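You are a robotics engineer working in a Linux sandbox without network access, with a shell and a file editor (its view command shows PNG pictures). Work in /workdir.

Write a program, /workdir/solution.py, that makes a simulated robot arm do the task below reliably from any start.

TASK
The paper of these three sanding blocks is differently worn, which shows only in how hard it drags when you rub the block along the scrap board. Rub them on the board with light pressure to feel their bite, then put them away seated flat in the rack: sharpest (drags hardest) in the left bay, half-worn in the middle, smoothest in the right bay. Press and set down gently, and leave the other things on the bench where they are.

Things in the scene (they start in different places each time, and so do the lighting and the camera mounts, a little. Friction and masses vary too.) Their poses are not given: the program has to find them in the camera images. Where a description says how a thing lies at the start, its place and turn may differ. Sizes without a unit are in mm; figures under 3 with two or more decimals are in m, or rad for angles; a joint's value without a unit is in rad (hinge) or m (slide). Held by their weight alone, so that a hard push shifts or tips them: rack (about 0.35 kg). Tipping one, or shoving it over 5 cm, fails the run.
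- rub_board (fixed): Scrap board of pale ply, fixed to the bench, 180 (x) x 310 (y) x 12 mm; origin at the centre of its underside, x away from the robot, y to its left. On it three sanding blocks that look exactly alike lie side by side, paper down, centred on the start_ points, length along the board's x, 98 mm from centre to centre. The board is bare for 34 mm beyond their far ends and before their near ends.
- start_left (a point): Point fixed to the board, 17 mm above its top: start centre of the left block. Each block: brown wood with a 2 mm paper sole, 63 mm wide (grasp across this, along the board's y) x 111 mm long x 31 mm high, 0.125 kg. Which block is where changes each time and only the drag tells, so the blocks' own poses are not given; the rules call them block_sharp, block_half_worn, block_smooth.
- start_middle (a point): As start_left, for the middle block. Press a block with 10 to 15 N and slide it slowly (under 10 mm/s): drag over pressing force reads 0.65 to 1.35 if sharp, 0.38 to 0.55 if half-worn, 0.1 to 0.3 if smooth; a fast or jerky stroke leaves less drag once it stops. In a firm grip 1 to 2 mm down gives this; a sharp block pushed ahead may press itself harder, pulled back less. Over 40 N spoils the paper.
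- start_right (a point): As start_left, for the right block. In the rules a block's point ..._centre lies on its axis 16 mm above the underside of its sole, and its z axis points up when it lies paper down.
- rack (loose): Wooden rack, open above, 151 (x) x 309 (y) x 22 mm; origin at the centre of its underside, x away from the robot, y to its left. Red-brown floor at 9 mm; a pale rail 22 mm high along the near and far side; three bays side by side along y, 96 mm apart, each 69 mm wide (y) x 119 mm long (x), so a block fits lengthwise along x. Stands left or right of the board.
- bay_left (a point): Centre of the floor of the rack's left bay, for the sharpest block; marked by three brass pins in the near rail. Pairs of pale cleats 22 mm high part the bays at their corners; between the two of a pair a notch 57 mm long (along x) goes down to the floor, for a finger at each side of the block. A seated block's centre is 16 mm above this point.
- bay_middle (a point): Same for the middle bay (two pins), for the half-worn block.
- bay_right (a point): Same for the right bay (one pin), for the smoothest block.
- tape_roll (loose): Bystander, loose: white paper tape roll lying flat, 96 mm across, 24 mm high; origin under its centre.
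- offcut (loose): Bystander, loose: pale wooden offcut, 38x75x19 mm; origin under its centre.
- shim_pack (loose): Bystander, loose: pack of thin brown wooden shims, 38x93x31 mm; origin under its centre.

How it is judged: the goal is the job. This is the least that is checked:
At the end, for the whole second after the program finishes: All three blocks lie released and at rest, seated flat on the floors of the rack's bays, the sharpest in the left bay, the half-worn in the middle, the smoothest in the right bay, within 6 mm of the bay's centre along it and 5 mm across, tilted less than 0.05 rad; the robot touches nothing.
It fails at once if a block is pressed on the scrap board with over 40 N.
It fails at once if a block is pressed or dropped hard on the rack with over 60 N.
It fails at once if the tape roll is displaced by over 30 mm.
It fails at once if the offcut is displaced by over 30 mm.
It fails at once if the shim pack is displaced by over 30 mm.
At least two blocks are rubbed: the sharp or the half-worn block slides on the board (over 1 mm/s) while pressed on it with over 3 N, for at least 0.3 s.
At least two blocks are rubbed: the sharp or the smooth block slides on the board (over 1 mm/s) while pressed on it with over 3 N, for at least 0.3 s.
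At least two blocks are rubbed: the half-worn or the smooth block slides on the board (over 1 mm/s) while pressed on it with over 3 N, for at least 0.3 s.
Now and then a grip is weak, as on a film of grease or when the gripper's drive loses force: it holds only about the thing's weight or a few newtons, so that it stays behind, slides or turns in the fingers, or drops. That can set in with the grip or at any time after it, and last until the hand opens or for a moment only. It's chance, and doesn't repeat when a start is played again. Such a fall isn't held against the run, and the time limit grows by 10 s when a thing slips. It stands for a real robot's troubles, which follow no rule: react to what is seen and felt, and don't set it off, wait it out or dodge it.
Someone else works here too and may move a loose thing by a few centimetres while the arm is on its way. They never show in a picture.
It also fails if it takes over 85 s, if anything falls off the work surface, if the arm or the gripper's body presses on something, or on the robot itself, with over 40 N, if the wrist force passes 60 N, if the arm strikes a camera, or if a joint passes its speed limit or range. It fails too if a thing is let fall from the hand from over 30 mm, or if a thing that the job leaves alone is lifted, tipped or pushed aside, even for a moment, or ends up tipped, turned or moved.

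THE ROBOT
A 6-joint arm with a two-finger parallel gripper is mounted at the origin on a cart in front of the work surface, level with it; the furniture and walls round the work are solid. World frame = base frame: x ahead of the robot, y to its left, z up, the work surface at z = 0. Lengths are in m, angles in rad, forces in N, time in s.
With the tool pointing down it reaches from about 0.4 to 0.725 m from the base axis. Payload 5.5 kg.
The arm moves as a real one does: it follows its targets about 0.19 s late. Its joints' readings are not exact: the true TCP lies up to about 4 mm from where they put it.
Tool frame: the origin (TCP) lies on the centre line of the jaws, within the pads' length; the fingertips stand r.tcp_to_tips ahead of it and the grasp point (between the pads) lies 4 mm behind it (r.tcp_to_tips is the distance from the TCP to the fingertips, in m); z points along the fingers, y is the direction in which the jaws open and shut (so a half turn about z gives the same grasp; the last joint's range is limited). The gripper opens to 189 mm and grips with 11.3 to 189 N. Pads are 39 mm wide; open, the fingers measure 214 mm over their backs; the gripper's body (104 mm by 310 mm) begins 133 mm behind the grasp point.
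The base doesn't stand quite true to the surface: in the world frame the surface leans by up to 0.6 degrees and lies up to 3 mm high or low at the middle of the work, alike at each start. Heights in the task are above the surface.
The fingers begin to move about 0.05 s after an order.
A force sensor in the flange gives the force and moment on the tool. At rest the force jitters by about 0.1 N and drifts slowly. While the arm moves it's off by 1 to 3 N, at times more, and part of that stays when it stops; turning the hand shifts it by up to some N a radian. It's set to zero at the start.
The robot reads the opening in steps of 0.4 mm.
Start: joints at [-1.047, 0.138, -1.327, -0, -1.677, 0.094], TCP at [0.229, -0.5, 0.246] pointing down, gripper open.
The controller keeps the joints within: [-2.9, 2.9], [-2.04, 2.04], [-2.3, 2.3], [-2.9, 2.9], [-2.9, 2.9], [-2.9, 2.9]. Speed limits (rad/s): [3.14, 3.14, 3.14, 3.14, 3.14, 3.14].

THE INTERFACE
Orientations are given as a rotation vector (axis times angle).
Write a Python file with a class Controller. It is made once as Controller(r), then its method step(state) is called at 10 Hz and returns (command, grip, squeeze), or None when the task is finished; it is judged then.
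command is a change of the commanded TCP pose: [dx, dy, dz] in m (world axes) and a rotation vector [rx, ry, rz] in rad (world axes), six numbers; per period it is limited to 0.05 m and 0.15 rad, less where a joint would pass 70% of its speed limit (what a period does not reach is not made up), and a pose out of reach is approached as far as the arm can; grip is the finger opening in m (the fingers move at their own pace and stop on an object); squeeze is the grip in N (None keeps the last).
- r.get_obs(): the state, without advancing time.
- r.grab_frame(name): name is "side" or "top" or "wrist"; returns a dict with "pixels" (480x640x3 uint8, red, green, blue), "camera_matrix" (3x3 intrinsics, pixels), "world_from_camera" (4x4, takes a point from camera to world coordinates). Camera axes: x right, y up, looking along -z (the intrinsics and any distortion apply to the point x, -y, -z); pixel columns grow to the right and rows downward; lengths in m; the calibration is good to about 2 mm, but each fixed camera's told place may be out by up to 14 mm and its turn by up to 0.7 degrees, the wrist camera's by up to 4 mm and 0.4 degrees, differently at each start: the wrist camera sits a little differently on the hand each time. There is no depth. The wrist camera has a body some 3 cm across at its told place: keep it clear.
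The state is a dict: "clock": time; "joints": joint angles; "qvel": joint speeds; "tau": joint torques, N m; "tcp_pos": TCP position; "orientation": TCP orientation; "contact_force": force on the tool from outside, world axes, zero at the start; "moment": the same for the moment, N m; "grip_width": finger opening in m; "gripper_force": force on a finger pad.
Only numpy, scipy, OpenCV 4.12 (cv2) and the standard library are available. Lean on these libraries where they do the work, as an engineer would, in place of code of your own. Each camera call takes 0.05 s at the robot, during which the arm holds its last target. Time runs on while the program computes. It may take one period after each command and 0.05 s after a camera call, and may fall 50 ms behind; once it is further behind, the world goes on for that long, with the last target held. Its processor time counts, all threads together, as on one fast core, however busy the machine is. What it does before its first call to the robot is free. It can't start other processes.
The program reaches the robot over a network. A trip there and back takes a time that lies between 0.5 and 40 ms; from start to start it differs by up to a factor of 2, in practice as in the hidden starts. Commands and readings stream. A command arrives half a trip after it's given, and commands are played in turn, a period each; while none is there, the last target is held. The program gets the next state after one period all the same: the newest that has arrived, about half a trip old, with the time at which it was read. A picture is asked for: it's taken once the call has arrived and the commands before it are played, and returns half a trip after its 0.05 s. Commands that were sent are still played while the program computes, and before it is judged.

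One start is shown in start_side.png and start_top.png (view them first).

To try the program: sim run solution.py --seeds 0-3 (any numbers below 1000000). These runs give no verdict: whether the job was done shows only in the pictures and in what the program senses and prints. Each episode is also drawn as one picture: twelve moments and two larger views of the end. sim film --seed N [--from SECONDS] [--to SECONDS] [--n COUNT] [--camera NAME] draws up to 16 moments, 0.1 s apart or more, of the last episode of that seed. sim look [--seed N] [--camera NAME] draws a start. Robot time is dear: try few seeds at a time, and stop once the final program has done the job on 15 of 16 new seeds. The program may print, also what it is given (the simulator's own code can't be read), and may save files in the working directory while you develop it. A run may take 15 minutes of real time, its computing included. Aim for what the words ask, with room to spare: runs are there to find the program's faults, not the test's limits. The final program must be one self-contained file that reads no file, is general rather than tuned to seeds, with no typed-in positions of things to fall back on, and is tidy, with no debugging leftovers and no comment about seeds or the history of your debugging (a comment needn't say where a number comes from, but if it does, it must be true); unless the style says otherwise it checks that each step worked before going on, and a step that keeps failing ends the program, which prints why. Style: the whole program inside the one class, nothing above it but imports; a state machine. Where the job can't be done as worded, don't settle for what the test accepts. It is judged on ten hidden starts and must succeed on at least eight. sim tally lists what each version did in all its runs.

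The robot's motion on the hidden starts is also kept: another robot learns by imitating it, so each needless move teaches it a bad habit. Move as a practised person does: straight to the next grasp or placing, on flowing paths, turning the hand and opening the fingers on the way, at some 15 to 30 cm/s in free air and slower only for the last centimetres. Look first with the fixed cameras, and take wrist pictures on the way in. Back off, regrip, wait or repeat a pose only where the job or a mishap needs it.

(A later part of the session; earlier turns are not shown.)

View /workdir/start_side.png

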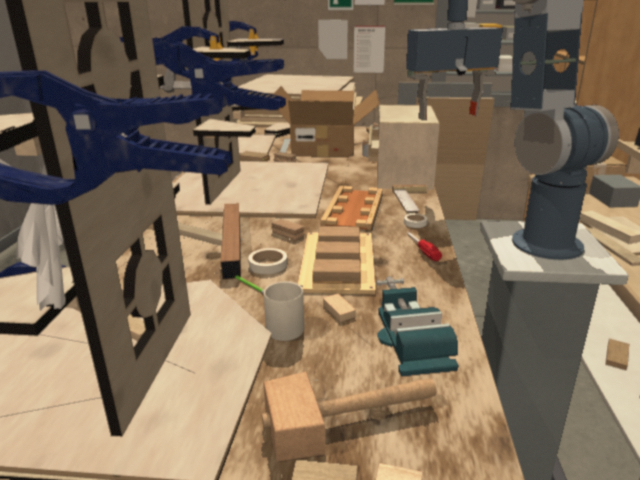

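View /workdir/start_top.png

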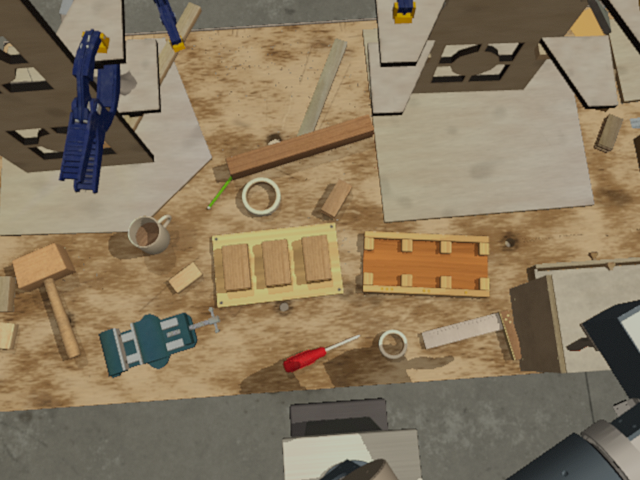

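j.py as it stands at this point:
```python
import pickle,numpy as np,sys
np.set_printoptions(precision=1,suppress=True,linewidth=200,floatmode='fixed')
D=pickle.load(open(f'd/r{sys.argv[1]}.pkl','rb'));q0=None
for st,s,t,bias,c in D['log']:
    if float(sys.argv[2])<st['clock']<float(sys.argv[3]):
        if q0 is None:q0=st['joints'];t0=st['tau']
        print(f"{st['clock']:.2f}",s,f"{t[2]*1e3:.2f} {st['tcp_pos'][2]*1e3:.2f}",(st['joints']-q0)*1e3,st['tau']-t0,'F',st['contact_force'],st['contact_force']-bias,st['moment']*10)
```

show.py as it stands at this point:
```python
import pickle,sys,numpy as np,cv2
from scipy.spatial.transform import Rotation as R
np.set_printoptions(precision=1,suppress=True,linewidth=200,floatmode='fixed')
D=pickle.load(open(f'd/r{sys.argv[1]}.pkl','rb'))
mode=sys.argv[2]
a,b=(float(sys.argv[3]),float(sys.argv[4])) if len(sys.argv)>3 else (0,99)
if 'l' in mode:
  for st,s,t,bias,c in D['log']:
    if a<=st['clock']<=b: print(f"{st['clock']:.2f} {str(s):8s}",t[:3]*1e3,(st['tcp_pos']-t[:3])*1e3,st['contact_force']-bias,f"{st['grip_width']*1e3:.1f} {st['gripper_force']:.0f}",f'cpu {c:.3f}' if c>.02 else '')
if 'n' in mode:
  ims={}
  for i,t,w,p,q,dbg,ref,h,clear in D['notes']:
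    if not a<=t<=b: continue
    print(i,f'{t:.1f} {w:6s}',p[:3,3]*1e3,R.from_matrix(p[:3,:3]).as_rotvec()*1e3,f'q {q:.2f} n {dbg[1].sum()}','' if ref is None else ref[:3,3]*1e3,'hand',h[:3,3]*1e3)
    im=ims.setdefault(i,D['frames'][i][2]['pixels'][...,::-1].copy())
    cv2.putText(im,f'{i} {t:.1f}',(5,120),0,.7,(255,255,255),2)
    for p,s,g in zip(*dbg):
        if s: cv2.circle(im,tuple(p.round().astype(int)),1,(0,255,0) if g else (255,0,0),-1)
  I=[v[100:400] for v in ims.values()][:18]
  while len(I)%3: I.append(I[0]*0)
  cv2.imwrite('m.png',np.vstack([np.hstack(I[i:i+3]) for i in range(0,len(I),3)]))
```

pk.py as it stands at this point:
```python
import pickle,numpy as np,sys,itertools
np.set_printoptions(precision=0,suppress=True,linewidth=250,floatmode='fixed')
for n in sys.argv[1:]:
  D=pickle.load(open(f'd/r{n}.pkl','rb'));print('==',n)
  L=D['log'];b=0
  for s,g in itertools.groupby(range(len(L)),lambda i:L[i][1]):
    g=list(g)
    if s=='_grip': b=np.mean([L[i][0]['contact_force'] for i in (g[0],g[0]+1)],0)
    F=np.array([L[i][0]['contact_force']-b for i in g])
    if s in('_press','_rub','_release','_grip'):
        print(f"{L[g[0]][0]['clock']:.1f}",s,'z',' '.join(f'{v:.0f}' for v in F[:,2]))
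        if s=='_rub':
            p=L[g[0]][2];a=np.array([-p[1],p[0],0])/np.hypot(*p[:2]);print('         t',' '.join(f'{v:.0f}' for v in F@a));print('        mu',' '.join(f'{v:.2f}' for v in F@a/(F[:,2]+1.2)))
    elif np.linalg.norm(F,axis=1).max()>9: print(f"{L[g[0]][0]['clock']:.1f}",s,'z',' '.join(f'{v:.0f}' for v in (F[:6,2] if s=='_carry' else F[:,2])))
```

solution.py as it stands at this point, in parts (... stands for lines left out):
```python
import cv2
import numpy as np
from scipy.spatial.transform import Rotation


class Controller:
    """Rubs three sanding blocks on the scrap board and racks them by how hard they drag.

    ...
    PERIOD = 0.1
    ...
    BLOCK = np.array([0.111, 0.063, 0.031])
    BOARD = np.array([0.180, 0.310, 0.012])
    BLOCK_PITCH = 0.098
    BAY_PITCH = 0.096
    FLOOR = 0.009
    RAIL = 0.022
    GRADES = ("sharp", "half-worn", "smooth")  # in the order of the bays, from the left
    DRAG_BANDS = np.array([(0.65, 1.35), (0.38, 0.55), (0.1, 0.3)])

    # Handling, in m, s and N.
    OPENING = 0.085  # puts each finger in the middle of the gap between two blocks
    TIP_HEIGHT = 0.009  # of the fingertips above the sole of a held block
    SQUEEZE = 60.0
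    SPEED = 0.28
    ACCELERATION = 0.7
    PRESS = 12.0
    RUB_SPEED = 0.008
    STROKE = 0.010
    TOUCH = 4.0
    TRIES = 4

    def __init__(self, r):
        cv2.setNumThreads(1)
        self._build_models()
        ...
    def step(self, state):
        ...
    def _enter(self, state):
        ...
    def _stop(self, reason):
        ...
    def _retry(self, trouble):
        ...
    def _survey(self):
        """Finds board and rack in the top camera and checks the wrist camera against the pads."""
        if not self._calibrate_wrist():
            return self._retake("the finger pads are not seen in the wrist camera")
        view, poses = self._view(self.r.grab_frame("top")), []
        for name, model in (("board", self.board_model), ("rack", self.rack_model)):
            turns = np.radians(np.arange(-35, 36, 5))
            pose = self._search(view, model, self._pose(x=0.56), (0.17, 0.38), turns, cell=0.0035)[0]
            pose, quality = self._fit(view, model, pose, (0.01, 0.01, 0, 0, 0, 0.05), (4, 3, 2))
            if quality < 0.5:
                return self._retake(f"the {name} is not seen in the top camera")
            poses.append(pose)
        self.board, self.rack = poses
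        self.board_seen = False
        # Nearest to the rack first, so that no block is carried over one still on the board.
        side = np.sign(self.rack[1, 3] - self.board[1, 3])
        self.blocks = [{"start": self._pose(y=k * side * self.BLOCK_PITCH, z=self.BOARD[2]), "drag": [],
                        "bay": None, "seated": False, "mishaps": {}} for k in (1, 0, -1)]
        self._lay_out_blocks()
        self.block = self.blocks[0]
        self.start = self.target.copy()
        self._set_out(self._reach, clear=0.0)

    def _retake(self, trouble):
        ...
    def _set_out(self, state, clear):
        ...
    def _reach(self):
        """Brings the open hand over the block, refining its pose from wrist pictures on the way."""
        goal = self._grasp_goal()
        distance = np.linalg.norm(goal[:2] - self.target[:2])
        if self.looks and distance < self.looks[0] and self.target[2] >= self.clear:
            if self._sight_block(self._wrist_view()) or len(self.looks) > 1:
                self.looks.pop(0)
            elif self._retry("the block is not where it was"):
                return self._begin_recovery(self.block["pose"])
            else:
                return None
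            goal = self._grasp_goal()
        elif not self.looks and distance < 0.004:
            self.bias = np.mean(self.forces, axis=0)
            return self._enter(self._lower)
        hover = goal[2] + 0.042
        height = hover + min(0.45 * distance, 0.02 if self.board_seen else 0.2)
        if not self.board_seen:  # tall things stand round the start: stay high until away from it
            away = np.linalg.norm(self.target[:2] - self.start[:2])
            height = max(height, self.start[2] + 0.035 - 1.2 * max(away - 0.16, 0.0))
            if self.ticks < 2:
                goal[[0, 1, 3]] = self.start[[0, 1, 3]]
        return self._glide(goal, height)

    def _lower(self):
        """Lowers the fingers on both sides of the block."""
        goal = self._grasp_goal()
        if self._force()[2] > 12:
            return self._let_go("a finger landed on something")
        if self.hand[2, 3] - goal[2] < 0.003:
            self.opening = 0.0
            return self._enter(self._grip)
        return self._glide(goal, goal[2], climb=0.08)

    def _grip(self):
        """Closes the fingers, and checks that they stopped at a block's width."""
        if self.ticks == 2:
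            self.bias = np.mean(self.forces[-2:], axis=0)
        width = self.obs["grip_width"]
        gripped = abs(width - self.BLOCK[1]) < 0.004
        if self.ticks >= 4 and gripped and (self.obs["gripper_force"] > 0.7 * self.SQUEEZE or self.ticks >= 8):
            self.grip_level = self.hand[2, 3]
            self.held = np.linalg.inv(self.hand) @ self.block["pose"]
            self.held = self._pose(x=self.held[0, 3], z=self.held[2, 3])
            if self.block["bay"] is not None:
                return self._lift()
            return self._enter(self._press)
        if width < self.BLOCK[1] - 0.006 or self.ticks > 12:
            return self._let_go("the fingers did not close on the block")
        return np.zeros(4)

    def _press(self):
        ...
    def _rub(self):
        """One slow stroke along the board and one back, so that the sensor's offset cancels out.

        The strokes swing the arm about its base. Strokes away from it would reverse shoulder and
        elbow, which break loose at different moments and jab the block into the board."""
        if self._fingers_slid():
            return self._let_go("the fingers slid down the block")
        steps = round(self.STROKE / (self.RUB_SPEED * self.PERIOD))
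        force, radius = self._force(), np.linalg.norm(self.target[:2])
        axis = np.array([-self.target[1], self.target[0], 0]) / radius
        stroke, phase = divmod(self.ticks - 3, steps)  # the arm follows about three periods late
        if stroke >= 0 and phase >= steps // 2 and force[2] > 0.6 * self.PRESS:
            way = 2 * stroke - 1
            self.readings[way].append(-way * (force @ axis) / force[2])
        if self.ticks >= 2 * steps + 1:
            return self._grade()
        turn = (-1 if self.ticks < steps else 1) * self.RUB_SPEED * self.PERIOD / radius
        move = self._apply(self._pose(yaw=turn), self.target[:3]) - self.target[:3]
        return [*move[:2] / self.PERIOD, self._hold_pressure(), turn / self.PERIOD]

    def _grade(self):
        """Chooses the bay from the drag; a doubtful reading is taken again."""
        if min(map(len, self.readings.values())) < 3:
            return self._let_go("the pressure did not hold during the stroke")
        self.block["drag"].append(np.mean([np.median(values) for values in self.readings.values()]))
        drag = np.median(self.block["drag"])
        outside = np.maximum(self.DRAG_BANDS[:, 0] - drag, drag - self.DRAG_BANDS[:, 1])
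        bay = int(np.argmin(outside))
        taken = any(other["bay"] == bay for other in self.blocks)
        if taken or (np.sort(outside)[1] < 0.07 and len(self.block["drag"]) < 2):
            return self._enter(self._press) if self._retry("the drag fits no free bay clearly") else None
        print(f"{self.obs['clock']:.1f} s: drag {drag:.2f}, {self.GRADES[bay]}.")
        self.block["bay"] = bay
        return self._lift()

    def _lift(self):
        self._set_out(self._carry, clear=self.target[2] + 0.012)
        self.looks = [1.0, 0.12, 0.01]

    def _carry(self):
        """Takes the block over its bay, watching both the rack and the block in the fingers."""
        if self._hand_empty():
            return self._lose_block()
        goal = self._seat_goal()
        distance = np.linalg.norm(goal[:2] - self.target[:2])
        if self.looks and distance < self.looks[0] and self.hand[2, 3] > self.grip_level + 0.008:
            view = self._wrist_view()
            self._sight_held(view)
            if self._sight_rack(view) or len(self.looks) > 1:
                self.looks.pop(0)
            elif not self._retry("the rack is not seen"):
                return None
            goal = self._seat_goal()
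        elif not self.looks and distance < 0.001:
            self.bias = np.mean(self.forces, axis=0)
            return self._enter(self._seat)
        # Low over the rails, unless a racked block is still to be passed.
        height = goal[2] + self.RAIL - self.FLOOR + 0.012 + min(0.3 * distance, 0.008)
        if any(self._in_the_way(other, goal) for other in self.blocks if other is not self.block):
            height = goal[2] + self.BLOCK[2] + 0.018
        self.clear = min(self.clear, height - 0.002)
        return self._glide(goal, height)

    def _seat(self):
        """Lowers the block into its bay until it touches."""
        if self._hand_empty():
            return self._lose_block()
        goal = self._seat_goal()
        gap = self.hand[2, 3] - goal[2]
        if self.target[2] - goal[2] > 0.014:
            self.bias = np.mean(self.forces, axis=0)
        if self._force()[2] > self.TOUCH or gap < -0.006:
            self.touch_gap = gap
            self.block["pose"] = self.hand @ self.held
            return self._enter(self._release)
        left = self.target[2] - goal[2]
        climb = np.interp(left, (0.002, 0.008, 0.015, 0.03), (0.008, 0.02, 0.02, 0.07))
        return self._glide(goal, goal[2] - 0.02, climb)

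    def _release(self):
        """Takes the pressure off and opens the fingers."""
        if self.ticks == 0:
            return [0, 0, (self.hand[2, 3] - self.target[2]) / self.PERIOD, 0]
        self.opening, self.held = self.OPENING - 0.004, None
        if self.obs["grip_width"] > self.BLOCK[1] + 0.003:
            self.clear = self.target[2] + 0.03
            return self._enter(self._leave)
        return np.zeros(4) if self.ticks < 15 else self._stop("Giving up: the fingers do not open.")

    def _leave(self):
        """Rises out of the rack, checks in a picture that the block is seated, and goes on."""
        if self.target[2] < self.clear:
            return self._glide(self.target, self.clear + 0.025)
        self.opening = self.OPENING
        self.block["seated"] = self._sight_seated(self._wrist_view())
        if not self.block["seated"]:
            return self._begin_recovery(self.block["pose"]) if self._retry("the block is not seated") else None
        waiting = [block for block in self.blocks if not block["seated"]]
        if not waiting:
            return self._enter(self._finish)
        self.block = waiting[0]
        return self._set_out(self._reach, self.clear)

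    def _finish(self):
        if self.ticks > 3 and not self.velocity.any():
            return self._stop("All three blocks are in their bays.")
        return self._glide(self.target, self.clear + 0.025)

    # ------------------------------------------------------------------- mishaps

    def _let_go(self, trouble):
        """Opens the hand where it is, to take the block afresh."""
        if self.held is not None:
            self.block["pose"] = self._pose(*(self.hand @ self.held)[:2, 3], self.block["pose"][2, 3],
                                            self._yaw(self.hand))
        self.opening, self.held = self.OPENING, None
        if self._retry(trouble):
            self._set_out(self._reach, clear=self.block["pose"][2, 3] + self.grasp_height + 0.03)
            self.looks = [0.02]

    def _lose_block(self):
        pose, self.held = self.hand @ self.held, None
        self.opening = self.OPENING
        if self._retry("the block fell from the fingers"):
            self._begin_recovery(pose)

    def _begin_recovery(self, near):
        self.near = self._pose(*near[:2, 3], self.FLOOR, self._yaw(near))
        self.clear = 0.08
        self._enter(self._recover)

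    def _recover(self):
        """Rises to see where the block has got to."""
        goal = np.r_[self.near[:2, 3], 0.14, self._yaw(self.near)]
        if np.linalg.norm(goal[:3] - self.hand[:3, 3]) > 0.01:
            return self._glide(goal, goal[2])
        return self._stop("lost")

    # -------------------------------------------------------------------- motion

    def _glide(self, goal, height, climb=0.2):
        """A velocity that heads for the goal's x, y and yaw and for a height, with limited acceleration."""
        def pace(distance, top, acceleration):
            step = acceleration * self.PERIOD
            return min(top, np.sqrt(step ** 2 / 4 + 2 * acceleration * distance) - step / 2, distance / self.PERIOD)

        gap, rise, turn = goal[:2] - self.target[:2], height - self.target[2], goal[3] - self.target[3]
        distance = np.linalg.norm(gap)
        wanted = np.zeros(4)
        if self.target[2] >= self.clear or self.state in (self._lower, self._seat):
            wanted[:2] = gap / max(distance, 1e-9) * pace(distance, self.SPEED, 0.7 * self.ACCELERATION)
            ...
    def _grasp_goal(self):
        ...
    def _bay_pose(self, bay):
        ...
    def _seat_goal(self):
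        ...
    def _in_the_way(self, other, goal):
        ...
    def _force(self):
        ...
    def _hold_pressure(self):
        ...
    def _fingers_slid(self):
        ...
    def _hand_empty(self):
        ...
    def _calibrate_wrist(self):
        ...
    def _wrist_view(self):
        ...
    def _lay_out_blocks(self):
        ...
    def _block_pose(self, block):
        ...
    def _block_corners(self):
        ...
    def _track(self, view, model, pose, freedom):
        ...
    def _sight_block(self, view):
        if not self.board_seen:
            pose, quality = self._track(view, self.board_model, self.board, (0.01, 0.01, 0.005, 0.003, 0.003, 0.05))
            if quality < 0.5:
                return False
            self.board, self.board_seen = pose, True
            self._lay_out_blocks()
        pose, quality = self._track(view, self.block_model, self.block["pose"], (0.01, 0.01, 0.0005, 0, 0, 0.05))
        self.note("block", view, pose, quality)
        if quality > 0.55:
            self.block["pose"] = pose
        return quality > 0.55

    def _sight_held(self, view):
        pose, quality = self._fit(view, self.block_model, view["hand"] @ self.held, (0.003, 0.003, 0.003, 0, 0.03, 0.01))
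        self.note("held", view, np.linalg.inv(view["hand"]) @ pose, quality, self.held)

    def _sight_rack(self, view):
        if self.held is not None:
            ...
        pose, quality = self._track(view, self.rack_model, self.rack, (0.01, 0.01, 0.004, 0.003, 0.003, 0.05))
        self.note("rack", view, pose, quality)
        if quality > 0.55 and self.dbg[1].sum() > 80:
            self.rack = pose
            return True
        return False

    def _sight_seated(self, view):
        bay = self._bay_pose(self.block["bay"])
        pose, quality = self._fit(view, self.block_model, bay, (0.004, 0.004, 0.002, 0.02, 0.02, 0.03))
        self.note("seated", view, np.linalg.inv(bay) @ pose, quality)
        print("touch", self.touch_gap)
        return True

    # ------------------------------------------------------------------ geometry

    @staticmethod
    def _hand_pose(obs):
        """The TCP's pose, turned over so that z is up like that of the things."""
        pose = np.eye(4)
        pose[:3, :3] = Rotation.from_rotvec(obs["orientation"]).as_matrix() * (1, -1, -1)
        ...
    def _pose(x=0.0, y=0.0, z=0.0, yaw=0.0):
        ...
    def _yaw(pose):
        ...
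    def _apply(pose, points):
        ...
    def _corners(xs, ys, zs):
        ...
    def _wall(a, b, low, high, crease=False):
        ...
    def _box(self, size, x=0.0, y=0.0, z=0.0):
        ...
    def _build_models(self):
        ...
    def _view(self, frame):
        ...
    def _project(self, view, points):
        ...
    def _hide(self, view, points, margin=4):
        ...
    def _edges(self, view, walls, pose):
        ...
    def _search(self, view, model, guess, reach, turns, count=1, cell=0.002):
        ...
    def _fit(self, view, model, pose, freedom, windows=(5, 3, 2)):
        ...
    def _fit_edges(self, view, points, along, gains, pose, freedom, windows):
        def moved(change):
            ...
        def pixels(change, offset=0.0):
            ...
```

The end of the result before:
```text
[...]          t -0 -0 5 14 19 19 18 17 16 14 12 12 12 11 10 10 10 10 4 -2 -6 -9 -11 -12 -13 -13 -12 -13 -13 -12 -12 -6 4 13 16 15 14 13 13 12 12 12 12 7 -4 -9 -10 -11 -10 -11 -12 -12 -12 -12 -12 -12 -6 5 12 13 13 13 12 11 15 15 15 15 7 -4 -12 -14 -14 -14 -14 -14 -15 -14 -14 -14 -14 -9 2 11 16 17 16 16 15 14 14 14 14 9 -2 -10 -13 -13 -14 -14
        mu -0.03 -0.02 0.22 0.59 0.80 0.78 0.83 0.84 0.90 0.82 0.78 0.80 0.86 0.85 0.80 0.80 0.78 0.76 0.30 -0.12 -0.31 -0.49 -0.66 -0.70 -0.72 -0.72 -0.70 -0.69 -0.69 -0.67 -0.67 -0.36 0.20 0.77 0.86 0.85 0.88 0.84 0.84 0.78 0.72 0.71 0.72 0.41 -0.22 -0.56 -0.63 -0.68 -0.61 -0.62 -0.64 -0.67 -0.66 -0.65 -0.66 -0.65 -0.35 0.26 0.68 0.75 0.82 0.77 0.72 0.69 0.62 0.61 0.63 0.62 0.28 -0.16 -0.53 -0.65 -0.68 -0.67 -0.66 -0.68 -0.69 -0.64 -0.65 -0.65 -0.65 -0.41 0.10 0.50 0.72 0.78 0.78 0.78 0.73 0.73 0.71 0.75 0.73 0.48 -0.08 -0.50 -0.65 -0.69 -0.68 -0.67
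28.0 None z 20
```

```bash
cd /workdir; python3 j.py 18195 14.9 16.4; python3 j.py 33755 8.6 10.2; python3 show.py 33755 n; sed -i 's/SQUEEZE = 60.0/SQUEEZE = 15.0/; s/if self.ticks == 2:/if self.ticks == 1:/' solution.py; cat solution.py wrap.py > dev.py; sim run dev.py --seeds 0-1;  python3 pk.py 18195 33755
```

View /workdir/m.png

```text
14.93 _grip 29.88 30.68 [0.0 0.0 0.0 0.0 0.0 0.0] [0.0 0.0 0.0 0.0 0.0 0.0] F [1.0 5.6 4.0] [-1.0  0.9  0.2] [1.6 2.3 1.3]
15.03 _press 29.71 30.68 [-0.0 -0.0  0.0 -0.0  0.0 -0.0] [-0.0  0.8 -0.8  0.2  0.3  0.0] F [1.2 5.4 4.1] [-0.9  0.6  0.3] [1.6 2.3 1.3]
15.13 _press 29.55 30.66 [-0.0  0.0 -0.0  0.0  0.0 -0.0] [-0.1  1.8 -1.6  0.4  0.6  0.0] F [-0.8  5.9  5.5] [-2.8  1.1  1.7] [3.4 8.5 1.4]
15.23 _press 29.40 30.67 [-0.0  0.0 -0.0  0.0  0.0 -0.0] [-0.1  3.6 -2.9  0.6  1.1  0.1] F [-1.1  5.9  5.7] [-3.1  1.1  1.9] [3.5 8.4 1.4]
15.33 _rub 29.41 30.65 [ 0.0 -0.0 -0.1 -0.0  0.1 -0.0] [-0.1  4.9 -3.1  0.6  1.3  0.1] F [-2.0  6.6 16.6] [-4.0  1.8 12.8] [ 7.6 12.0  1.4]
15.43 _rub 29.45 30.65 [-0.0 -0.0 -0.1 -0.0  0.1 -0.0] [-0.6  6.0 -3.7  0.6  1.8  0.1] F [-1.4  6.5 18.2] [-3.5  1.7 14.4] [ 7.6 11.0  1.3]
15.53 _rub 29.52 30.64 [-0.2 -0.1 -0.1  0.2  0.2 -0.1] [-2.6  6.4 -4.0 -0.1  1.6  0.1] F [-1.5  9.7 20.2] [-3.5  4.9 16.4] [15.5 10.9  3.1]
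15.63 _rub 29.69 30.63 [-0.8 -0.1 -0.1  0.9  0.2 -0.7] [-5.1  6.2 -4.0 -1.2  1.9  0.4] F [-0.9 14.4 27.5] [-3.0  9.6 23.6] [26.2  8.4  4.6]
15.73 _rub 29.98 30.61 [-1.6 -0.1 -0.0  1.7  0.3 -0.7] [-7.6  5.8 -3.7 -2.4  1.6  0.3] F [ 0.6 19.3 35.2] [-1.5 14.6 31.4] [36.9  4.0  4.7]
15.83 _rub 30.36 30.57 [-2.5 -0.1 -0.0  2.7  0.3 -0.6] [-9.4  4.7 -3.0 -4.1  1.3  0.4] F [ 0.6 23.0 41.1] [-1.4 18.2 37.3] [50.6  2.6 -1.2]
15.93 _rub 30.76 30.52 [-3.5 -0.1 -0.0  3.8  0.3 -0.6] [-11.6   2.9  -1.9  -5.8   0.7   0.3] F [ 2.0 26.8 43.3] [-0.1 22.1 39.5] [64.8  0.1 -0.7]
16.03 _rub 31.16 30.48 [-4.5 -0.2  0.0  4.8  0.4 -0.6] [-14.0   0.4  -0.3  -7.3  -0.1   0.3] F [ 3.6 29.2 45.6] [ 1.5 24.4 41.8] [72.9 -5.1  1.3]
16.13 _rub 31.53 30.49 [-5.9 -0.2  0.0  4.8  0.5 -0.7] [-11.7  -2.5   1.6  -6.9  -1.2   0.3] F [ 8.5 23.5 40.7] [ 6.5 18.7 36.9] [ 58.1 -18.1   1.3]
16.23 _rub 31.89 30.48 [-7.5 -0.2  0.0  4.8  0.5 -0.7] [-11.2  -5.5   3.6  -6.9  -2.2   0.4] F [ 9.1 22.8 39.6] [ 7.0 18.0 35.7] [ 54.9 -18.7   1.3]
16.33 _rub 32.23 30.48 [-9.1 -0.1  0.0  4.8  0.5 -0.7] [-10.9  -8.4   5.5  -6.9  -3.3   0.3] F [ 9.4 22.4 38.7] [ 7.4 17.6 34.9] [ 53.3 -18.1   1.4]
8.68 _seat 39.11 50.90 [0.0 0.0 0.0 0.0 0.0 0.0] [0.0 0.0 0.0 0.0 0.0 0.0] F [-7.5 -3.6 -2.1] [-0.6  0.3 -0.5] [-1.3  3.0  0.6]
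8.78 _seat 37.11 48.59 [-2.5  4.3 -0.0 -0.0  8.8 -2.0] [ -0.6  -0.5 -23.2   0.7  -0.3   0.0] F [-5.3 -3.0 -1.9] [ 1.4  0.6 -0.2] [-1.1  2.4  0.6]
8.88 _seat 35.11 46.44 [-3.4  7.5 -0.9  0.0 16.5 -2.7] [ -1.1   0.7 -36.3   1.3  -0.8   0.0] F [-6.4 -2.8 -1.4] [0.3 0.8 0.3] [-0.9  1.4  0.6]
8.97 _seat 33.11 42.80 [-3.8 10.0 -5.8  0.0 22.0 -3.0] [ -1.1  -0.5 -34.2   1.9  -0.3  -0.0] F [-7.0 -4.4 -0.7] [-0.3 -0.8  1.1] [-1.0  2.7  0.6]
9.07 _seat 31.11 39.48 [ -4.0  12.0 -10.5   0.0  26.7  -3.1] [ -1.2  -0.4 -34.2   2.6  -0.3  -0.0] F [-7.6 -3.7 -1.2] [-0.9 -0.1  0.5] [-1.0  2.9  0.7]
9.18 _seat 29.50 36.71 [ -4.0  13.8 -14.3  -0.0  31.0  -3.1] [ -1.2  -0.3 -34.3   3.2  -0.3  -0.0] F [-7.0 -2.7 -0.9] [-0.3  1.0  0.8] [-0.5  2.5  0.7]
9.28 _seat 28.22 34.30 [ -4.1  15.5 -17.4   0.0  35.1  -3.1] [ -1.2  -0.4 -34.4   3.8  -0.4   0.0] F [-7.1 -2.5 -0.1] [-0.3  1.2  1.7] [-0.6  2.5  0.6]
9.38 _seat 27.20 32.19 [ -4.1  17.2 -20.0   0.0  39.0  -3.1] [ -1.2  -0.5 -34.4   4.5  -0.3   0.0] F [-6.3 -2.4 -1.3] [0.4 1.2 0.5] [-0.6  2.3  0.6]
9.47 _seat 26.37 30.44 [ -4.1  18.6 -22.1   0.0  42.2  -3.1] [ -1.2  -0.6 -34.4   5.1  -0.4   0.0] F [-6.5 -3.2 -1.4] [0.2 0.4 0.3] [-1.0  2.3  0.6]
9.57 _release 30.24 30.24 [ -4.1  18.8 -22.4  -0.0  42.6  -3.1] [ -1.3  13.0 -43.8   5.2   3.7  -0.0] F [-15.5   1.2  22.8] [-8.8  4.8 24.6] [ 7.5 25.3 -0.3]
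9.68 _release 30.24 30.20 [ -4.1  18.9 -22.3  -0.0  42.6  -3.1] [ -1.2  17.7 -47.4   5.2   6.0   0.1] F [-20.1   3.6  42.4] [-13.4   7.2  44.1] [14.4 38.2 -0.4]
9.78 _release 30.24 29.99 [ -4.1  19.1 -22.5   0.2  43.2  -3.2] [ -1.2  -1.1 -37.0   4.3   0.2   0.0] F [-3.2 -3.9 -2.2] [ 3.5 -0.3 -0.5] [-1.6 -2.3  0.6]
9.88 _leave 37.24 29.76 [ -4.1  19.2 -22.8   0.7  44.3  -3.2] [ -1.3  -6.1 -32.5   4.1  -2.5  -0.0] F [-6.4 -2.8  0.1] [0.3 0.8 1.9] [-0.7  2.1  0.5]
9.97 _leave 51.24 29.75 [ -4.1  19.2 -22.8   0.7  44.3  -3.2] [ -1.3 -12.0 -29.0   4.2  -5.2  -0.0] F [-6.8 -3.3  0.3] [-0.1  0.3  2.1] [-1.0  2.3  0.5]
10.07 _leave 67.21 29.76 [ -4.1  19.2 -22.8   0.7  41.5  -3.2] [ -1.2 -52.8  -3.0   4.4  -9.4   0.0] F [-5.3 -2.2 -0.1] [1.4 1.4 1.6] [-1.0  0.3  0.6]
10.18 _reach 81.69 33.89 [ -4.1  14.7 -19.2   0.7  24.8  -3.1] [ -1.3 -56.4  19.7   4.5  -8.1   0.0] F [-8.5 -2.2 -4.1] [-1.8  1.4 -2.3] [-0.8  4.0  0.5]
2 2.2 block  [506.8   4.8  16.5] [  -0.0   -0.0 -107.6] q 1.00 n 90  hand [ 434.2 -142.5  176.8]
3 2.8 block  [507.4   3.5  16.4] [   0.0   -0.0 -111.8] q 0.78 n 90  hand [491.2 -28.3 105.0]
4 7.5 held   [ -0.8  -0.7 -21.2] [ 0.0 10.8  4.3] q 1.00 n 52 [ -0.2   0.0 -17.7] hand [504.0   1.0  47.1]
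4 7.5 rack   [ 526.3 -227.1   -1.3] [ 1.2  0.0 62.6] q 0.99 n 214  hand [504.0   1.0  47.1]
5 7.7 held   [ -0.8  -0.9 -20.7] [ 0.0 11.7  4.8] q 0.90 n 52 [ -0.2   0.0 -17.7] hand [507.0 -12.1  55.0]
5 7.7 rack   [ 526.3 -227.2   -1.5] [ 1.3 -0.0 62.6] q 0.96 n 229  hand [507.0 -12.1  55.0]
6 8.3 held   [ -0.8  -0.7 -20.8] [-0.0 12.7  5.0] q 0.96 n 52 [ -0.2   0.0 -17.7] hand [ 517.3 -105.2   56.9]
6 8.3 rack   [ 525.9 -227.9   -1.7] [ 0.9 -0.3 60.9] q 0.95 n 207  hand [ 517.3 -105.2   56.9]
7 10.2 seated [-1.1 -0.8  0.4] [-1.7 16.5  0.9] q 1.00 n 80  hand [ 515.3 -131.5   37.7]
8 10.9 block  [518.3 101.2  16.8] [ -0.0   0.0 -98.4] q 0.99 n 70  hand [525.1 -58.0 100.2]
9 11.3 block  [518.5 100.3  16.8] [   0.0   -0.0 -101.5] q 0.71 n 86  hand [521.6  50.5  99.8]
10 16.2 block  [520.0  98.7  16.5] [  -0.0   -0.0 -101.3] q 0.69 n 80  hand [513.4  99.5  39.4]
seed 0: ran (27.29 s, 0.22 s of it while the program computed)
  peaks (forces smoothed over 0.04 s; joint_speed as a share of its limit): {'wrist_N': 25.19, 'joint_speed': 0.25}
  printed:
    7.3 s: the drag fits no free bay clearly; trying again.
    9.8 s: drag 0.61, sharp.
    touch 0.005311645107035891
    18.5 s: the drag fits no free bay clearly; trying again.
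    21.0 s: the drag fits no free bay clearly; trying again.
    23.5 s: the drag fits no free bay clearly; trying again.
    Giving up: the drag fits no free bay clearly, 4 times.
    log 33755
seed 1: ran (40.61 s, 0.11 s of it while the program computed)
  peaks (forces smoothed over 0.04 s; joint_speed as a share of its limit): {'wrist_N': 26.07, 'joint_speed': 0.2}
  printed:
    7.0 s: drag 0.77, sharp.
    touch 0.0005041634235263132
    17.9 s: drag 0.51, half-worn.
    touch -0.0013651204805341308
    29.1 s: the drag fits no free bay clearly; trying again.
    31.6 s: the drag fits no free bay clearly; trying again.
    34.1 s: drag 0.34, smooth.
    touch -0.001269117921718542
    All three blocks are in their bays.
    log 18195
seed 0 drawn, picture: /workdir/pics/film_32_0.png
seed 1 drawn, picture: /workdir/pics/film_32_1.png
2 run
== 18195
3.7 _grip z 0 -0 4 5
4.1 _press z 5 5 5 6
4.5 _rub z 13 15 16 16 16 17 17 15 14 12 12 11 10 9 9 8 9 9 9 9 9 10 11 11 12
         t -0 -0 -0 0 -0 6 16 13 11 9 8 8 7 5 6 6 6 6 -2 -8 -9 -8 -10 -10 -10
        mu -0.00 -0.02 -0.01 0.01 -0.00 0.31 0.88 0.78 0.71 0.67 0.62 0.63 0.61 0.52 0.58 0.58 0.57 0.58 -0.20 -0.74 -0.86 -0.74 -0.81 -0.77 -0.79
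7.0 _carry z 11 11 10 -3 -0 -0
10.9 _release z 10 17 2
14.7 _grip z -0 0 4 4
15.1 _press z 4 4 5
15.4 _rub z 16 16 17 19 22 24 21 19 18 17 16 15 14 14 13 13 14 14 14 13 13 13 13 13 14
         t 0 0 1 6 9 13 9 8 8 8 7 8 7 6 6 6 6 6 0 -8 -8 -8 -8 -7 -7
        mu 0.02 0.03 0.08 0.30 0.40 0.53 0.43 0.42 0.43 0.44 0.42 0.47 0.47 0.42 0.41 0.41 0.39 0.38 0.03 -0.56 -0.54 -0.53 -0.53 -0.51 -0.46
17.9 _carry z 14 14 10 -4 -1 1
22.0 _release z 8 14 -1
25.8 _grip z -0 0 4 4
26.2 _press z 4 5 6 6
26.6 _rub z 15 15 16 15 14 13 13 12 11 11 10 10 9 8 8 8 8 8 8 8 8 10 11 11 12 13 13 14 14 14 14 14 14 13 13 12 11 11 11 10 10 10 10 10 10 10 12 12 13 13 14 13 14 13 14 13 13 13 13 13 12 12 11 11 10 10 10 11 10 11 11 11 12 12 12
         t -1 -1 4 4 4 3 4 3 3 3 3 2 3 3 2 2 2 2 1 -4 -4 -4 -4 -4 -4 -4 -4 -5 -5 -5 -5 -3 3 4 3 3 4 3 4 4 3 4 4 2 -3 -4 -4 -5 -5 -5 -5 -6 -5 -5 -5 -5 -4 3 3 3 3 2 3 3 2 2 2 2 1 -4 -5 -5 -4 -5 -6
        mu -0.04 -0.05 0.22 0.25 0.26 0.22 0.25 0.26 0.27 0.26 0.27 0.20 0.27 0.30 0.27 0.23 0.24 0.27 0.10 -0.40 -0.40 -0.33 -0.35 -0.33 -0.31 -0.30 -0.29 -0.35 -0.33 -0.33 -0.33 -0.18 0.23 0.26 0.23 0.22 0.32 0.28 0.32 0.32 0.30 0.33 0.36 0.21 -0.30 -0.33 -0.34 -0.40 -0.37 -0.39 -0.37 -0.40 -0.37 -0.38 -0.37 -0.36 -0.27 0.24 0.23 0.22 0.23 0.16 0.21 0.24 0.16 0.15 0.14 0.17 0.05 -0.35 -0.39 -0.37 -0.34 -0.39 -0.44
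34.1 _carry z 13 14 12 -5 -1 -1
38.2 _release z 10 14 -0
== 33755
4.0 _grip z 0 -0 5 4
4.4 _press z 4 4 4 5
4.8 _rub z 16 17 16 16 16 18 17 15 13 13 11 10 10 8 8 8 8 8 7 7 8 9 10 11 11 11 12 13 13 13 12 14 13 13 12 13 11 10 9 17 17 17 17 15 14 15 16 14 16 16
         t -1 -1 -1 -1 -1 6 9 8 8 7 6 6 6 5 5 5 5 5 -4 -5 -5 -6 -7 -6 -7 -8 -8 -8 -8 -8 -8 1 8 7 6 6 6 6 4 9 9 9 9 -1 -9 -9 -9 -10 -11 -11
        mu -0.03 -0.05 -0.07 -0.04 -0.05 0.31 0.49 0.51 0.54 0.48 0.53 0.52 0.53 0.57 0.62 0.55 0.57 0.55 -0.46 -0.58 -0.60 -0.55 -0.59 -0.52 -0.56 -0.66 -0.63 -0.54 -0.59 -0.59 -0.60 0.07 0.57 0.50 0.47 0.43 0.47 0.52 0.42 0.50 0.50 0.51 0.52 -0.07 -0.58 -0.56 -0.55 -0.64 -0.65 -0.66
9.8 _carry z 17 18 14 -6 -0 -1
12.2 _release z 7 22 -2
15.1 _grip z 0 -0 7 5
15.5 _press z 5 5 6 7 7
16.0 _rub z 17 17 17 17 17 18 17 15 13 12 11 11 10 8 8 8 8 8 8 6 4 12 13 13 13 13 14 12 13 13 13 13 12 12 10 11 11 11 10 10 10 11 11 11 11 10 10 10 11 12 12 13 13 13 13 13 14 13 14 13 12 12 10 10 10 9 9 10 10 10 10 11 11 12 12 13 13 12 12 12 12 12 13 13 12 12 11 11 10 10 10 11 11 16 16 14 14 15 17 16
         t -1 -1 -0 -0 -0 4 14 14 13 11 10 9 9 8 7 8 7 7 1 -4 -5 -10 -12 -13 -12 -13 -12 -12 -12 -12 -12 -7 4 12 11 11 10 11 9 9 9 9 9 3 -7 -10 -10 -10 -11 -12 -12 -12 -12 -12 -12 -12 -6 4 13 11 12 11 10 10 10 10 9 9 4 -6 -9 -10 -10 -10 -11 -11 -12 -12 -12 -12 -12 -6 4 12 11 10 11 11 10 10 10 9 9 3 -7 -13 -13 -13 -14 -14
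        mu -0.04 -0.04 -0.02 -0.02 -0.02 0.20 0.76 0.82 0.91 0.85 0.82 0.80 0.83 0.83 0.81 0.83 0.76 0.78 0.12 -0.64 -0.82 -0.72 -0.85 -0.89 -0.88 -0.90 -0.84 -0.90 -0.85 -0.83 -0.86 -0.46 0.30 0.86 0.91 0.88 0.85 0.93 0.87 0.80 0.83 0.71 0.76 0.28 -0.54 -0.86 -0.87 -0.92 -0.86 -0.86 -0.87 -0.88 -0.87 -0.86 -0.85 -0.84 -0.41 0.31 0.85 0.78 0.90 0.85 0.92 0.87 0.88 0.91 0.85 0.87 0.36 -0.54 -0.75 -0.83 -0.81 -0.80 -0.83 -0.80 -0.83 -0.89 -0.91 -0.92 -0.88 -0.47 0.28 0.83 0.80 0.77 0.87 0.91 0.94 0.88 0.90 0.75 0.75 0.18 -0.40 -0.82 -0.84 -0.82 -0.78 -0.80
26.0 None z 17
```

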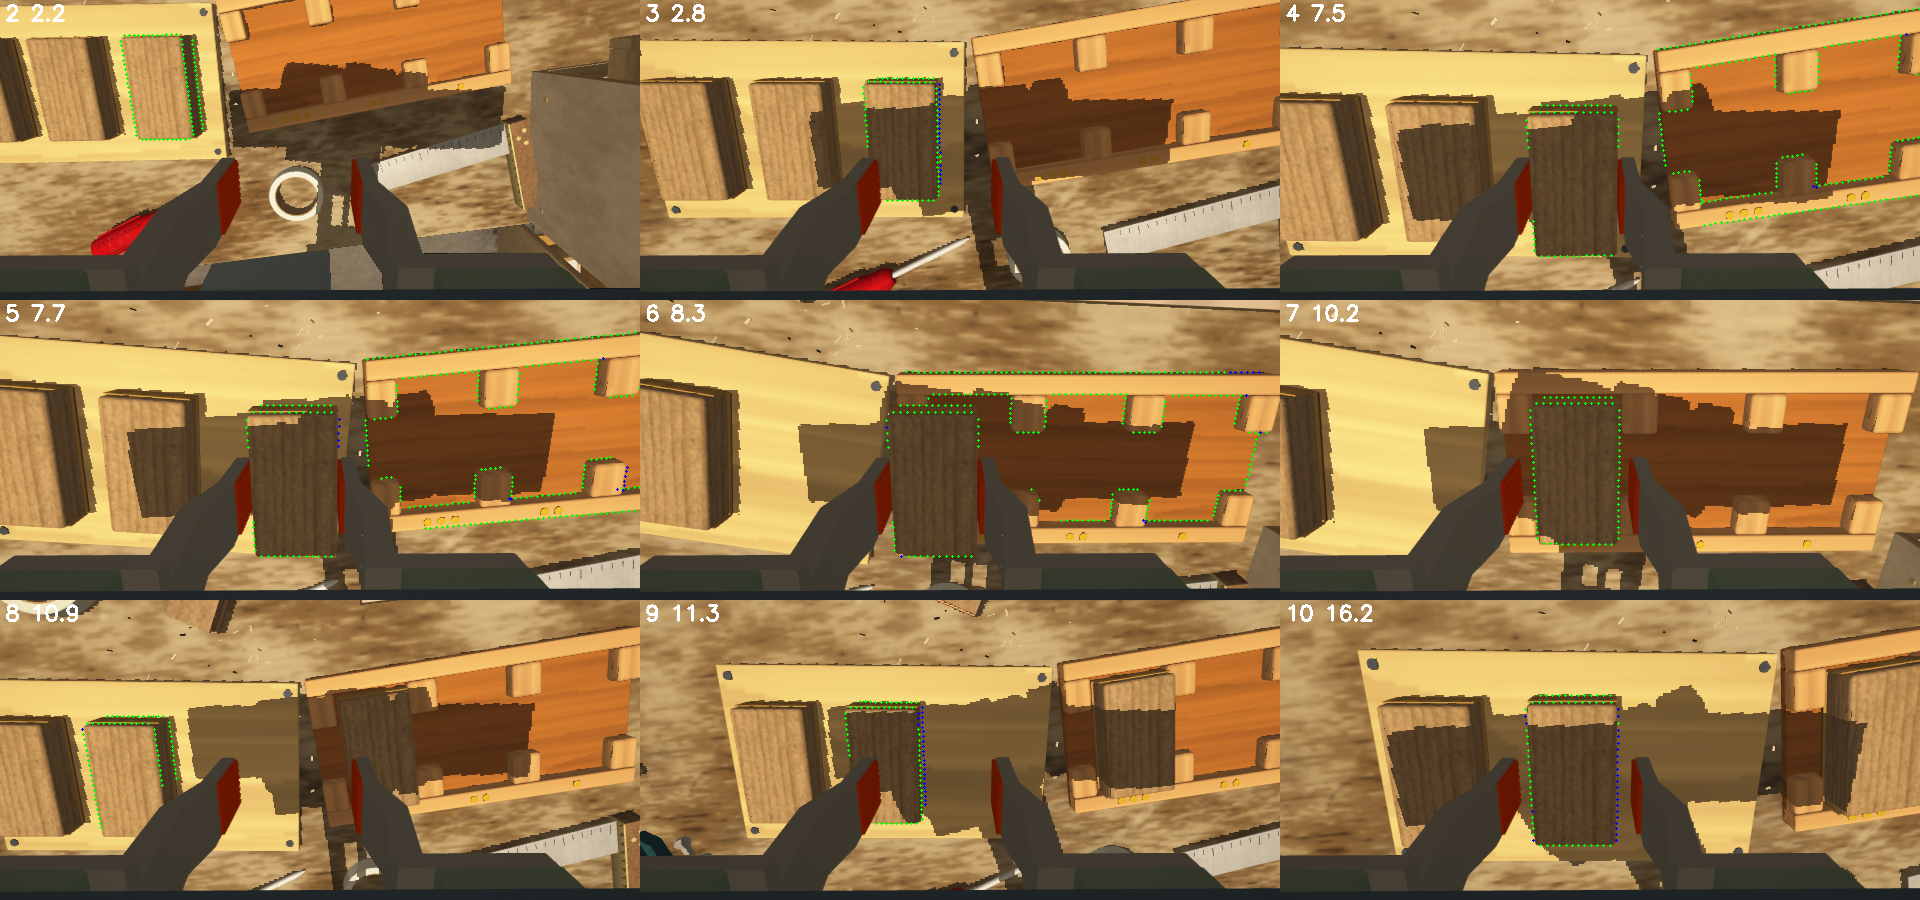

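```bash
cd /workdir; cat > ed.py <<'E'
import re
def load(): return open('/workdir/solution.py').read()
def put(s,name,text):
    m=re.search(r'(    @staticmethod\n)?    def %s\(.*?\n(?=\n    (def |@|# ---)|\Z)'%name,s,re.S)
    assert m,name
    return s[:m.start()]+text.strip('\n')+'\n'+s[m.end():]
def rep(s,a,b):
    assert s.count(a)==1,(a,s.count(a)); return s.replace(a,b)
def save(s):
    open('/workdir/solution.py','w').write(s); open('/workdir/dev.py','w').write(s+open('/workdir/wrap.py').read())
E
python3 - <<'E'
from ed import *
s=load()
s=rep(s,"import cv2\n","from itertools import permutations\n\nimport cv2\n")
s=rep(s,"    DRAG_BANDS = np.array([(0.65, 1.35), (0.38, 0.55), (0.1, 0.3)])","    DRAG_BANDS = ((0.55, np.inf), (0.33, 0.68), (0.0, 0.41))  # overlapping, to allow for sensor error\n    BLOCK_WEIGHT = 1.23")
s=rep(s,"STROKE = 0.010","STROKE = 0.012")
s=rep(s,'"drag": [],','"drag": None,')
s=put(s,'_lower','''
    def _lower(self):
        """Lowers the fingers on both sides of the block."""
        goal = self._grasp_goal()
        if self._force()[2] > 8:
            return self._let_go("a finger landed on something")
        if np.linalg.norm(self.hand[:3, 3] - goal[:3]) < 0.003:
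            self.opening = 0.0
            return self._enter(self._grip)
        return self._glide(goal, goal[2], climb=0.08)
''')
s=rep(s,"self.bias = np.mean(self.forces[-2:], axis=0)","self.bias = np.mean(self.forces[-3:], axis=0)")
s=rep(s,'''            self.readings[way].append(-way * (force @ axis) / force[2])''','''            self.readings[way].append(-way * (force @ axis) / (force[2] + self.BLOCK_WEIGHT))''')
s=rep(s,"phase >= steps // 2 and force[2] > 0.6 * self.PRESS","phase >= 6 and force[2] > 0.5 * self.PRESS")
s=put(s,'_grade','''
    def _grade(self):
        """Works out which bays the drags felt so far leave for each block."""
        if min(map(len, self.readings.values())) < 3:
            return self._let_go("the pressure did not hold during the stroke")
        self.block["drag"] = np.mean([np.median(values) for values in self.readings.values()])
        print(f"{self.obs['clock']:.1f} s: drag {self.block['drag']:.2f}.")
        orders = [bays for bays in permutations(range(3)) if self._fits_drags(bays)]
        if not orders:
            return self._let_go("the drag fits no free bay")
        for block, bays in zip(self.blocks, zip(*orders)):
            if block["drag"] is not None and len(set(bays)) == 1:
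                block["bay"] = bays[0]
        if self.block["bay"] is not None:
            return self._lift()
        self._open_hand()  # between two grades: it waits until another block has been felt
        return self._enter(self._move_on)

    def _fits_drags(self, bays):
        felt = sorted((bay, block["drag"]) for bay, block in zip(bays, self.blocks) if block["drag"] is not None)
        return (all(block["bay"] in (None, bay) for bay, block in zip(bays, self.blocks))
                and all(self.DRAG_BANDS[bay][0] < drag < self.DRAG_BANDS[bay][1] for bay, drag in felt)
                and all(left[1] > right[1] for left, right in zip(felt, felt[1:])))

    def _move_on(self):
        """Sets out for the next block that can be rubbed or racked."""
        if self.obs["grip_width"] < self.BLOCK[1] + 0.003:
            return self._await_opening()
        waiting = [block for block in self.blocks
                   if not block["seated"] and (block["drag"] is None or block["bay"] is not None)]
        if not waiting:
            return self._enter(self._finish)
        self.block = waiting[0]
        return self._set_out(self._reach, self.clear)

    def _await_opening(self):
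        return np.zeros(4) if self.ticks < 15 else self._stop("Giving up: the fingers do not open.")

    def _open_hand(self):
        """Opens the fingers round a block that rests on something, and notes where it is left."""
        if self.held is not None:
            self.block["pose"] = self.hand @ self.held
        self.opening, self.held = self.OPENING, None
        self.clear = self.block["pose"][2, 3] + self.BLOCK[2] + self.r.tcp_to_tips + 0.008
''')
s=put(s,'_seat','''
    def _seat(self):
        """Lowers the block into its bay until it touches."""
        if self._hand_empty():
            return self._lose_block()
        goal = self._seat_goal()
        gap, left = self.hand[2, 3] - goal[2], self.target[2] - goal[2]
        if left > 0.014:
            self.bias = np.mean(self.forces, axis=0)
        if self._force()[2] > self.TOUCH and gap > 0.007:
            if self._retry("the block caught on the rack"):
                self._lift()
                self.looks = [0.01]
            return None
        if self._force()[2] > self.TOUCH or gap < -0.005:
            self.touch_gap = gap
            self._open_hand()
            return self._enter(self._release)
        climb = np.interp(left, (0.002, 0.008, 0.015, 0.03), (0.006, 0.018, 0.018, 0.07))
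        return self._glide(goal, goal[2] - 0.02, climb)
''')
s=put(s,'_release','''
    def _release(self):
        """Takes the pressure off while the fingers open."""
        if self.ticks == 0:
            return [0, 0, (self.hand[2, 3] - self.target[2]) / self.PERIOD, 0]
        if self.obs["grip_width"] < self.BLOCK[1] + 0.003:
            return self._await_opening()
        self.velocity[:] = 0
        return self._enter(self._leave)
''')
s=put(s,'_leave','''
    def _leave(self):
        """Rises out of the rack and checks in a picture that the block is seated."""
        if self.target[2] < self.clear:
            return self._glide(self.target, self.clear + 0.025)
        if self._sight_seated(self._wrist_view()):
            return self._count_seated()
        return self._begin_recovery("the block is not seated")

    def _count_seated(self):
        self.block["seated"] = True
        print(f"{self.obs['clock']:.1f} s: the {self.GRADES[self.block['bay']]} block is in its bay.")
        self._enter(self._move_on)
''')
s=rep(s,'''            elif self._retry("the block is not where it was"):
                return self._begin_recovery(self.block["pose"])
            else:
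                return None
''','''            else:
                return self._begin_recovery("the block is not where it was")
''')
s=put(s,'_let_go','''
    def _let_go(self, trouble):
        """Opens the hand where it is, to take the block afresh."""
        self._open_hand()
        if self._retry(trouble):
            self._enter(self._regrip)

    def _regrip(self):
        """Takes hold again at once if the block still lies between the fingers."""
        if self.ticks == 0:
            return [0, 0, (self.hand[2, 3] + 0.002 - self.target[2]) / self.PERIOD, 0]
        if self.obs["grip_width"] < self.OPENING - 0.003:
            return self._await_opening()
        self.velocity[:] = 0
        if self._sight_block(self._wrist_view()):
            offset = np.abs(self._grasp_goal() - self.target)
            if np.all(offset < (0.02, 0.006, 0.01, 0.08)):
                self.bias = np.mean(self.forces[-2:], axis=0)
                return self._enter(self._lower)
        return self._enter(self._recover)
''')
s=put(s,'_lose_block','''
    def _lose_block(self):
        self.block["pose"], self.held = self.hand @ self.held, None
        self.opening = self.OPENING
        self._begin_recovery("the block fell from the fingers")
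''')
s=put(s,'_begin_recovery','''
    def _begin_recovery(self, trouble):
        if self._retry(trouble):
            self._enter(self._recover)
''')
s=put(s,'_recover','''
    def _recover(self):
        """Rises to see where the block has got to."""
        self.clear = 0.07
        goal = np.r_[self.block["pose"][:2, 3], 0.12, self.target[3]]
        if np.linalg.norm(goal[:3] - self.hand[:3, 3]) > 0.015:
            return self._glide(goal, goal[2])
        view = self._wrist_view()
        self._sight_rack(view)
        if not self._find_block(view):
            return self._begin_recovery("the block is not to be seen")
        if self.block["bay"] is not None and self._sight_seated(view):
            return self._count_seated()
        return self._set_out(self._reach, self.clear)
''')
s=put(s,'_sight_held','''
    def _find_block(self, view):
        """Looks for a block that has fallen, and may lie askew or tilted."""
        for block in self.blocks:
            if block is not self.block:
                view = self._hide(view, self._apply(self._block_pose(block), 0.9 * self._block_corners()), 1)
        guess = self._pose(*self.block["pose"][:2, 3], 0.015, self.target[3])
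        matches = self._search(view, self.block_model, guess, (0.09, 0.15), np.radians(np.arange(-90, 90, 6)), count=5)
        fits = [self._fit(view, self.block_model, match, (0.01, 0.01, 0.015, 0.1, 0.1, 0.1), (6, 5, 4, 3, 2))
                for match in matches]
        pose, quality = max(fits, key=lambda fit: fit[1])
        self._fit(view, self.block_model, pose, (0, 0, 0, 0, 0, 0), (2,))
        self.note("found", view, pose, quality)
        if quality > 0.6:
            self.block["pose"] = pose
        return quality > 0.6

    def _sight_held(self, view):
        pose, quality = self._fit(view, self.block_model, view["hand"] @ self.held, (0.004, 0.001, 0.004, 0, 0.05, 0.005))
        self.note("held", view, np.linalg.inv(view["hand"]) @ pose, quality, self.held)
        if quality > 0.8:
            held = np.linalg.inv(view["hand"]) @ pose
            self.held = self._pose(x=held[0, 3], z=held[2, 3])
''')
s=rep(s,"(0.01, 0.01, 0.0005, 0, 0, 0.05)","(0.01, 0.01, 0.002, 0, 0, 0.05)")
s=put(s,'_sight_seated','''
    def _sight_seated(self, view):
        bay = self._bay_pose(self.block["bay"])
        pose, quality = self._fit(view, self.block_model, bay, (0.004, 0.004, 0.004, 0.04, 0.04, 0.03))
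        self.note("seated", view, np.linalg.inv(bay) @ pose, quality)
        print("touch", getattr(self, "touch_gap", 0))
        offset = np.linalg.inv(bay) @ pose
        return quality > 0.7 and np.all(np.abs(offset[:3, 3]) < (0.006, 0.005, 0.004)) and offset[2, 2] > np.cos(0.06)
''')
save(s)
E
rm d/r*; sim run dev.py --seeds 0-5
```

```text
seed 0: ran (49.93 s, 0.24 s of it while the program computed)
  peaks (forces smoothed over 0.04 s; joint_speed as a share of its limit): {'wrist_N': 23.05, 'joint_speed': 0.25}
  printed:
    8.0 s: the fingers slid down the block; trying again.
    14.0 s: drag 0.53.
    touch -0.0018068060154023818
    18.3 s: the half-worn block is in its bay.
    24.9 s: drag 0.87.
    touch 0.0008318848366422119
    28.7 s: the sharp block is in its bay.
    35.4 s: the fingers slid down the block; trying again.
    41.5 s: drag 0.37.
    touch -0.0045616703364561514
    47.3 s: the block is not seated; trying again.
    touch -0.0045616703364561514
    47.9 s: the smooth block is in its bay.
    All three blocks are in their bays.
    log 33755
seed 1: ran (38.62 s, 0.12 s of it while the program computed)
  peaks (forces smoothed over 0.04 s; joint_speed as a share of its limit): {'wrist_N': 25.61, 'joint_speed': 0.2}
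  printed:
    7.6 s: drag 0.71.
    touch -0.0007033683200333984
    12.4 s: the sharp block is in its bay.
    19.5 s: drag 0.50.
    touch -0.0025518514327935657
    24.6 s: the half-worn block is in its bay.
    31.8 s: drag 0.31.
    touch -0.0021431677831506915
    36.8 s: the smooth block is in its bay.
    All three blocks are in their bays.
    log 18195
seed 2: ran (40.92 s, 0.07 s of it while the program computed)
  peaks (forces smoothed over 0.04 s; joint_speed as a share of its limit): {'wrist_N': 21.13, 'joint_speed': 0.2}; upsets: ['rack was moved 19 mm at 15.7 s']
  printed:
    8.1 s: drag 0.37.
    14.3 s: drag 0.88.
    touch -0.001721376022422564
    18.9 s: the sharp block is in its bay.
    25.5 s: drag 0.53.
    touch -0.003111964231193823
    31.0 s: the half-worn block is in its bay.
    touch -0.0030410859230980067
    39.1 s: the smooth block is in its bay.
    All three blocks are in their bays.
    log 28227
seed 3: ran (45.53 s, 0.33 s of it while the program computed)
  peaks (forces smoothed over 0.04 s; joint_speed as a share of its limit): {'wrist_N': 19.1, 'joint_speed': 0.19}; upsets: ['rack was moved 25 mm at 2.7 s']
  printed:
    7.4 s: drag 0.77.
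    touch -0.0008153878488459422
    12.2 s: the sharp block is in its bay.
    19.3 s: drag 0.31.
    touch -0.004717899722945708
    24.3 s: the block is not seated; trying again.
    touch -0.004717899722945708
    touch -0.0032338201874076954
    30.8 s: the block is not seated; trying again.
    touch -0.0032338201874076954
    31.3 s: the smooth block is in its bay.
    38.2 s: drag 0.48.
    touch -0.003063215966510654
    43.7 s: the half-worn block is in its bay.
    All three blocks are in their bays.
    log 25793
seed 4: ran (42.78 s)
  peaks (forces smoothed over 0.04 s; joint_speed as a share of its limit): {'wrist_N': 22.92, 'joint_speed': 0.21}
  printed:
    7.8 s: the fingers slid down the block; trying again.
    13.8 s: drag 0.43.
    touch -0.002139891453565943
    18.1 s: the half-worn block is in its bay.
    25.0 s: drag 0.80.
    touch -6.193905307044431e-05
    29.0 s: the sharp block is in its bay.
    35.7 s: drag 0.30.
    touch -0.0012155078095466045
    41.0 s: the smooth block is in its bay.
    All three blocks are in their bays.
    log 24548
seed 5: ran (42.74 s, 0.32 s of it while the program computed)
  peaks (forces smoothed over 0.04 s; joint_speed as a share of its limit): {'wrist_N': 25.11, 'joint_speed': 0.18}
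  printed:
    7.5 s: drag 0.57.
    13.6 s: drag 0.39.
    19.6 s: drag 0.85.
    touch -0.001632588589602496
    25.0 s: the sharp block is in its bay.
    touch -0.0027439453471900313
    32.6 s: the half-worn block is in its bay.
    touch -0.002518290372494531
    40.1 s: the block is not seated; trying again.
    touch -0.002518290372494531
    40.7 s: the smooth block is in its bay.
    All three blocks are in their bays.
    log 10986
seed 0 drawn, picture: /workdir/pics/film_38_0.png
seed 1 drawn, picture: /workdir/pics/film_38_1.png
seed 2 drawn, picture: /workdir/pics/film_38_2.png
seed 3 drawn, picture: /workdir/pics/film_38_3.png
seed 4 drawn, picture: /workdir/pics/film_38_4.png
seed 5 drawn, picture: /workdir/pics/film_38_5.png
6 run
```

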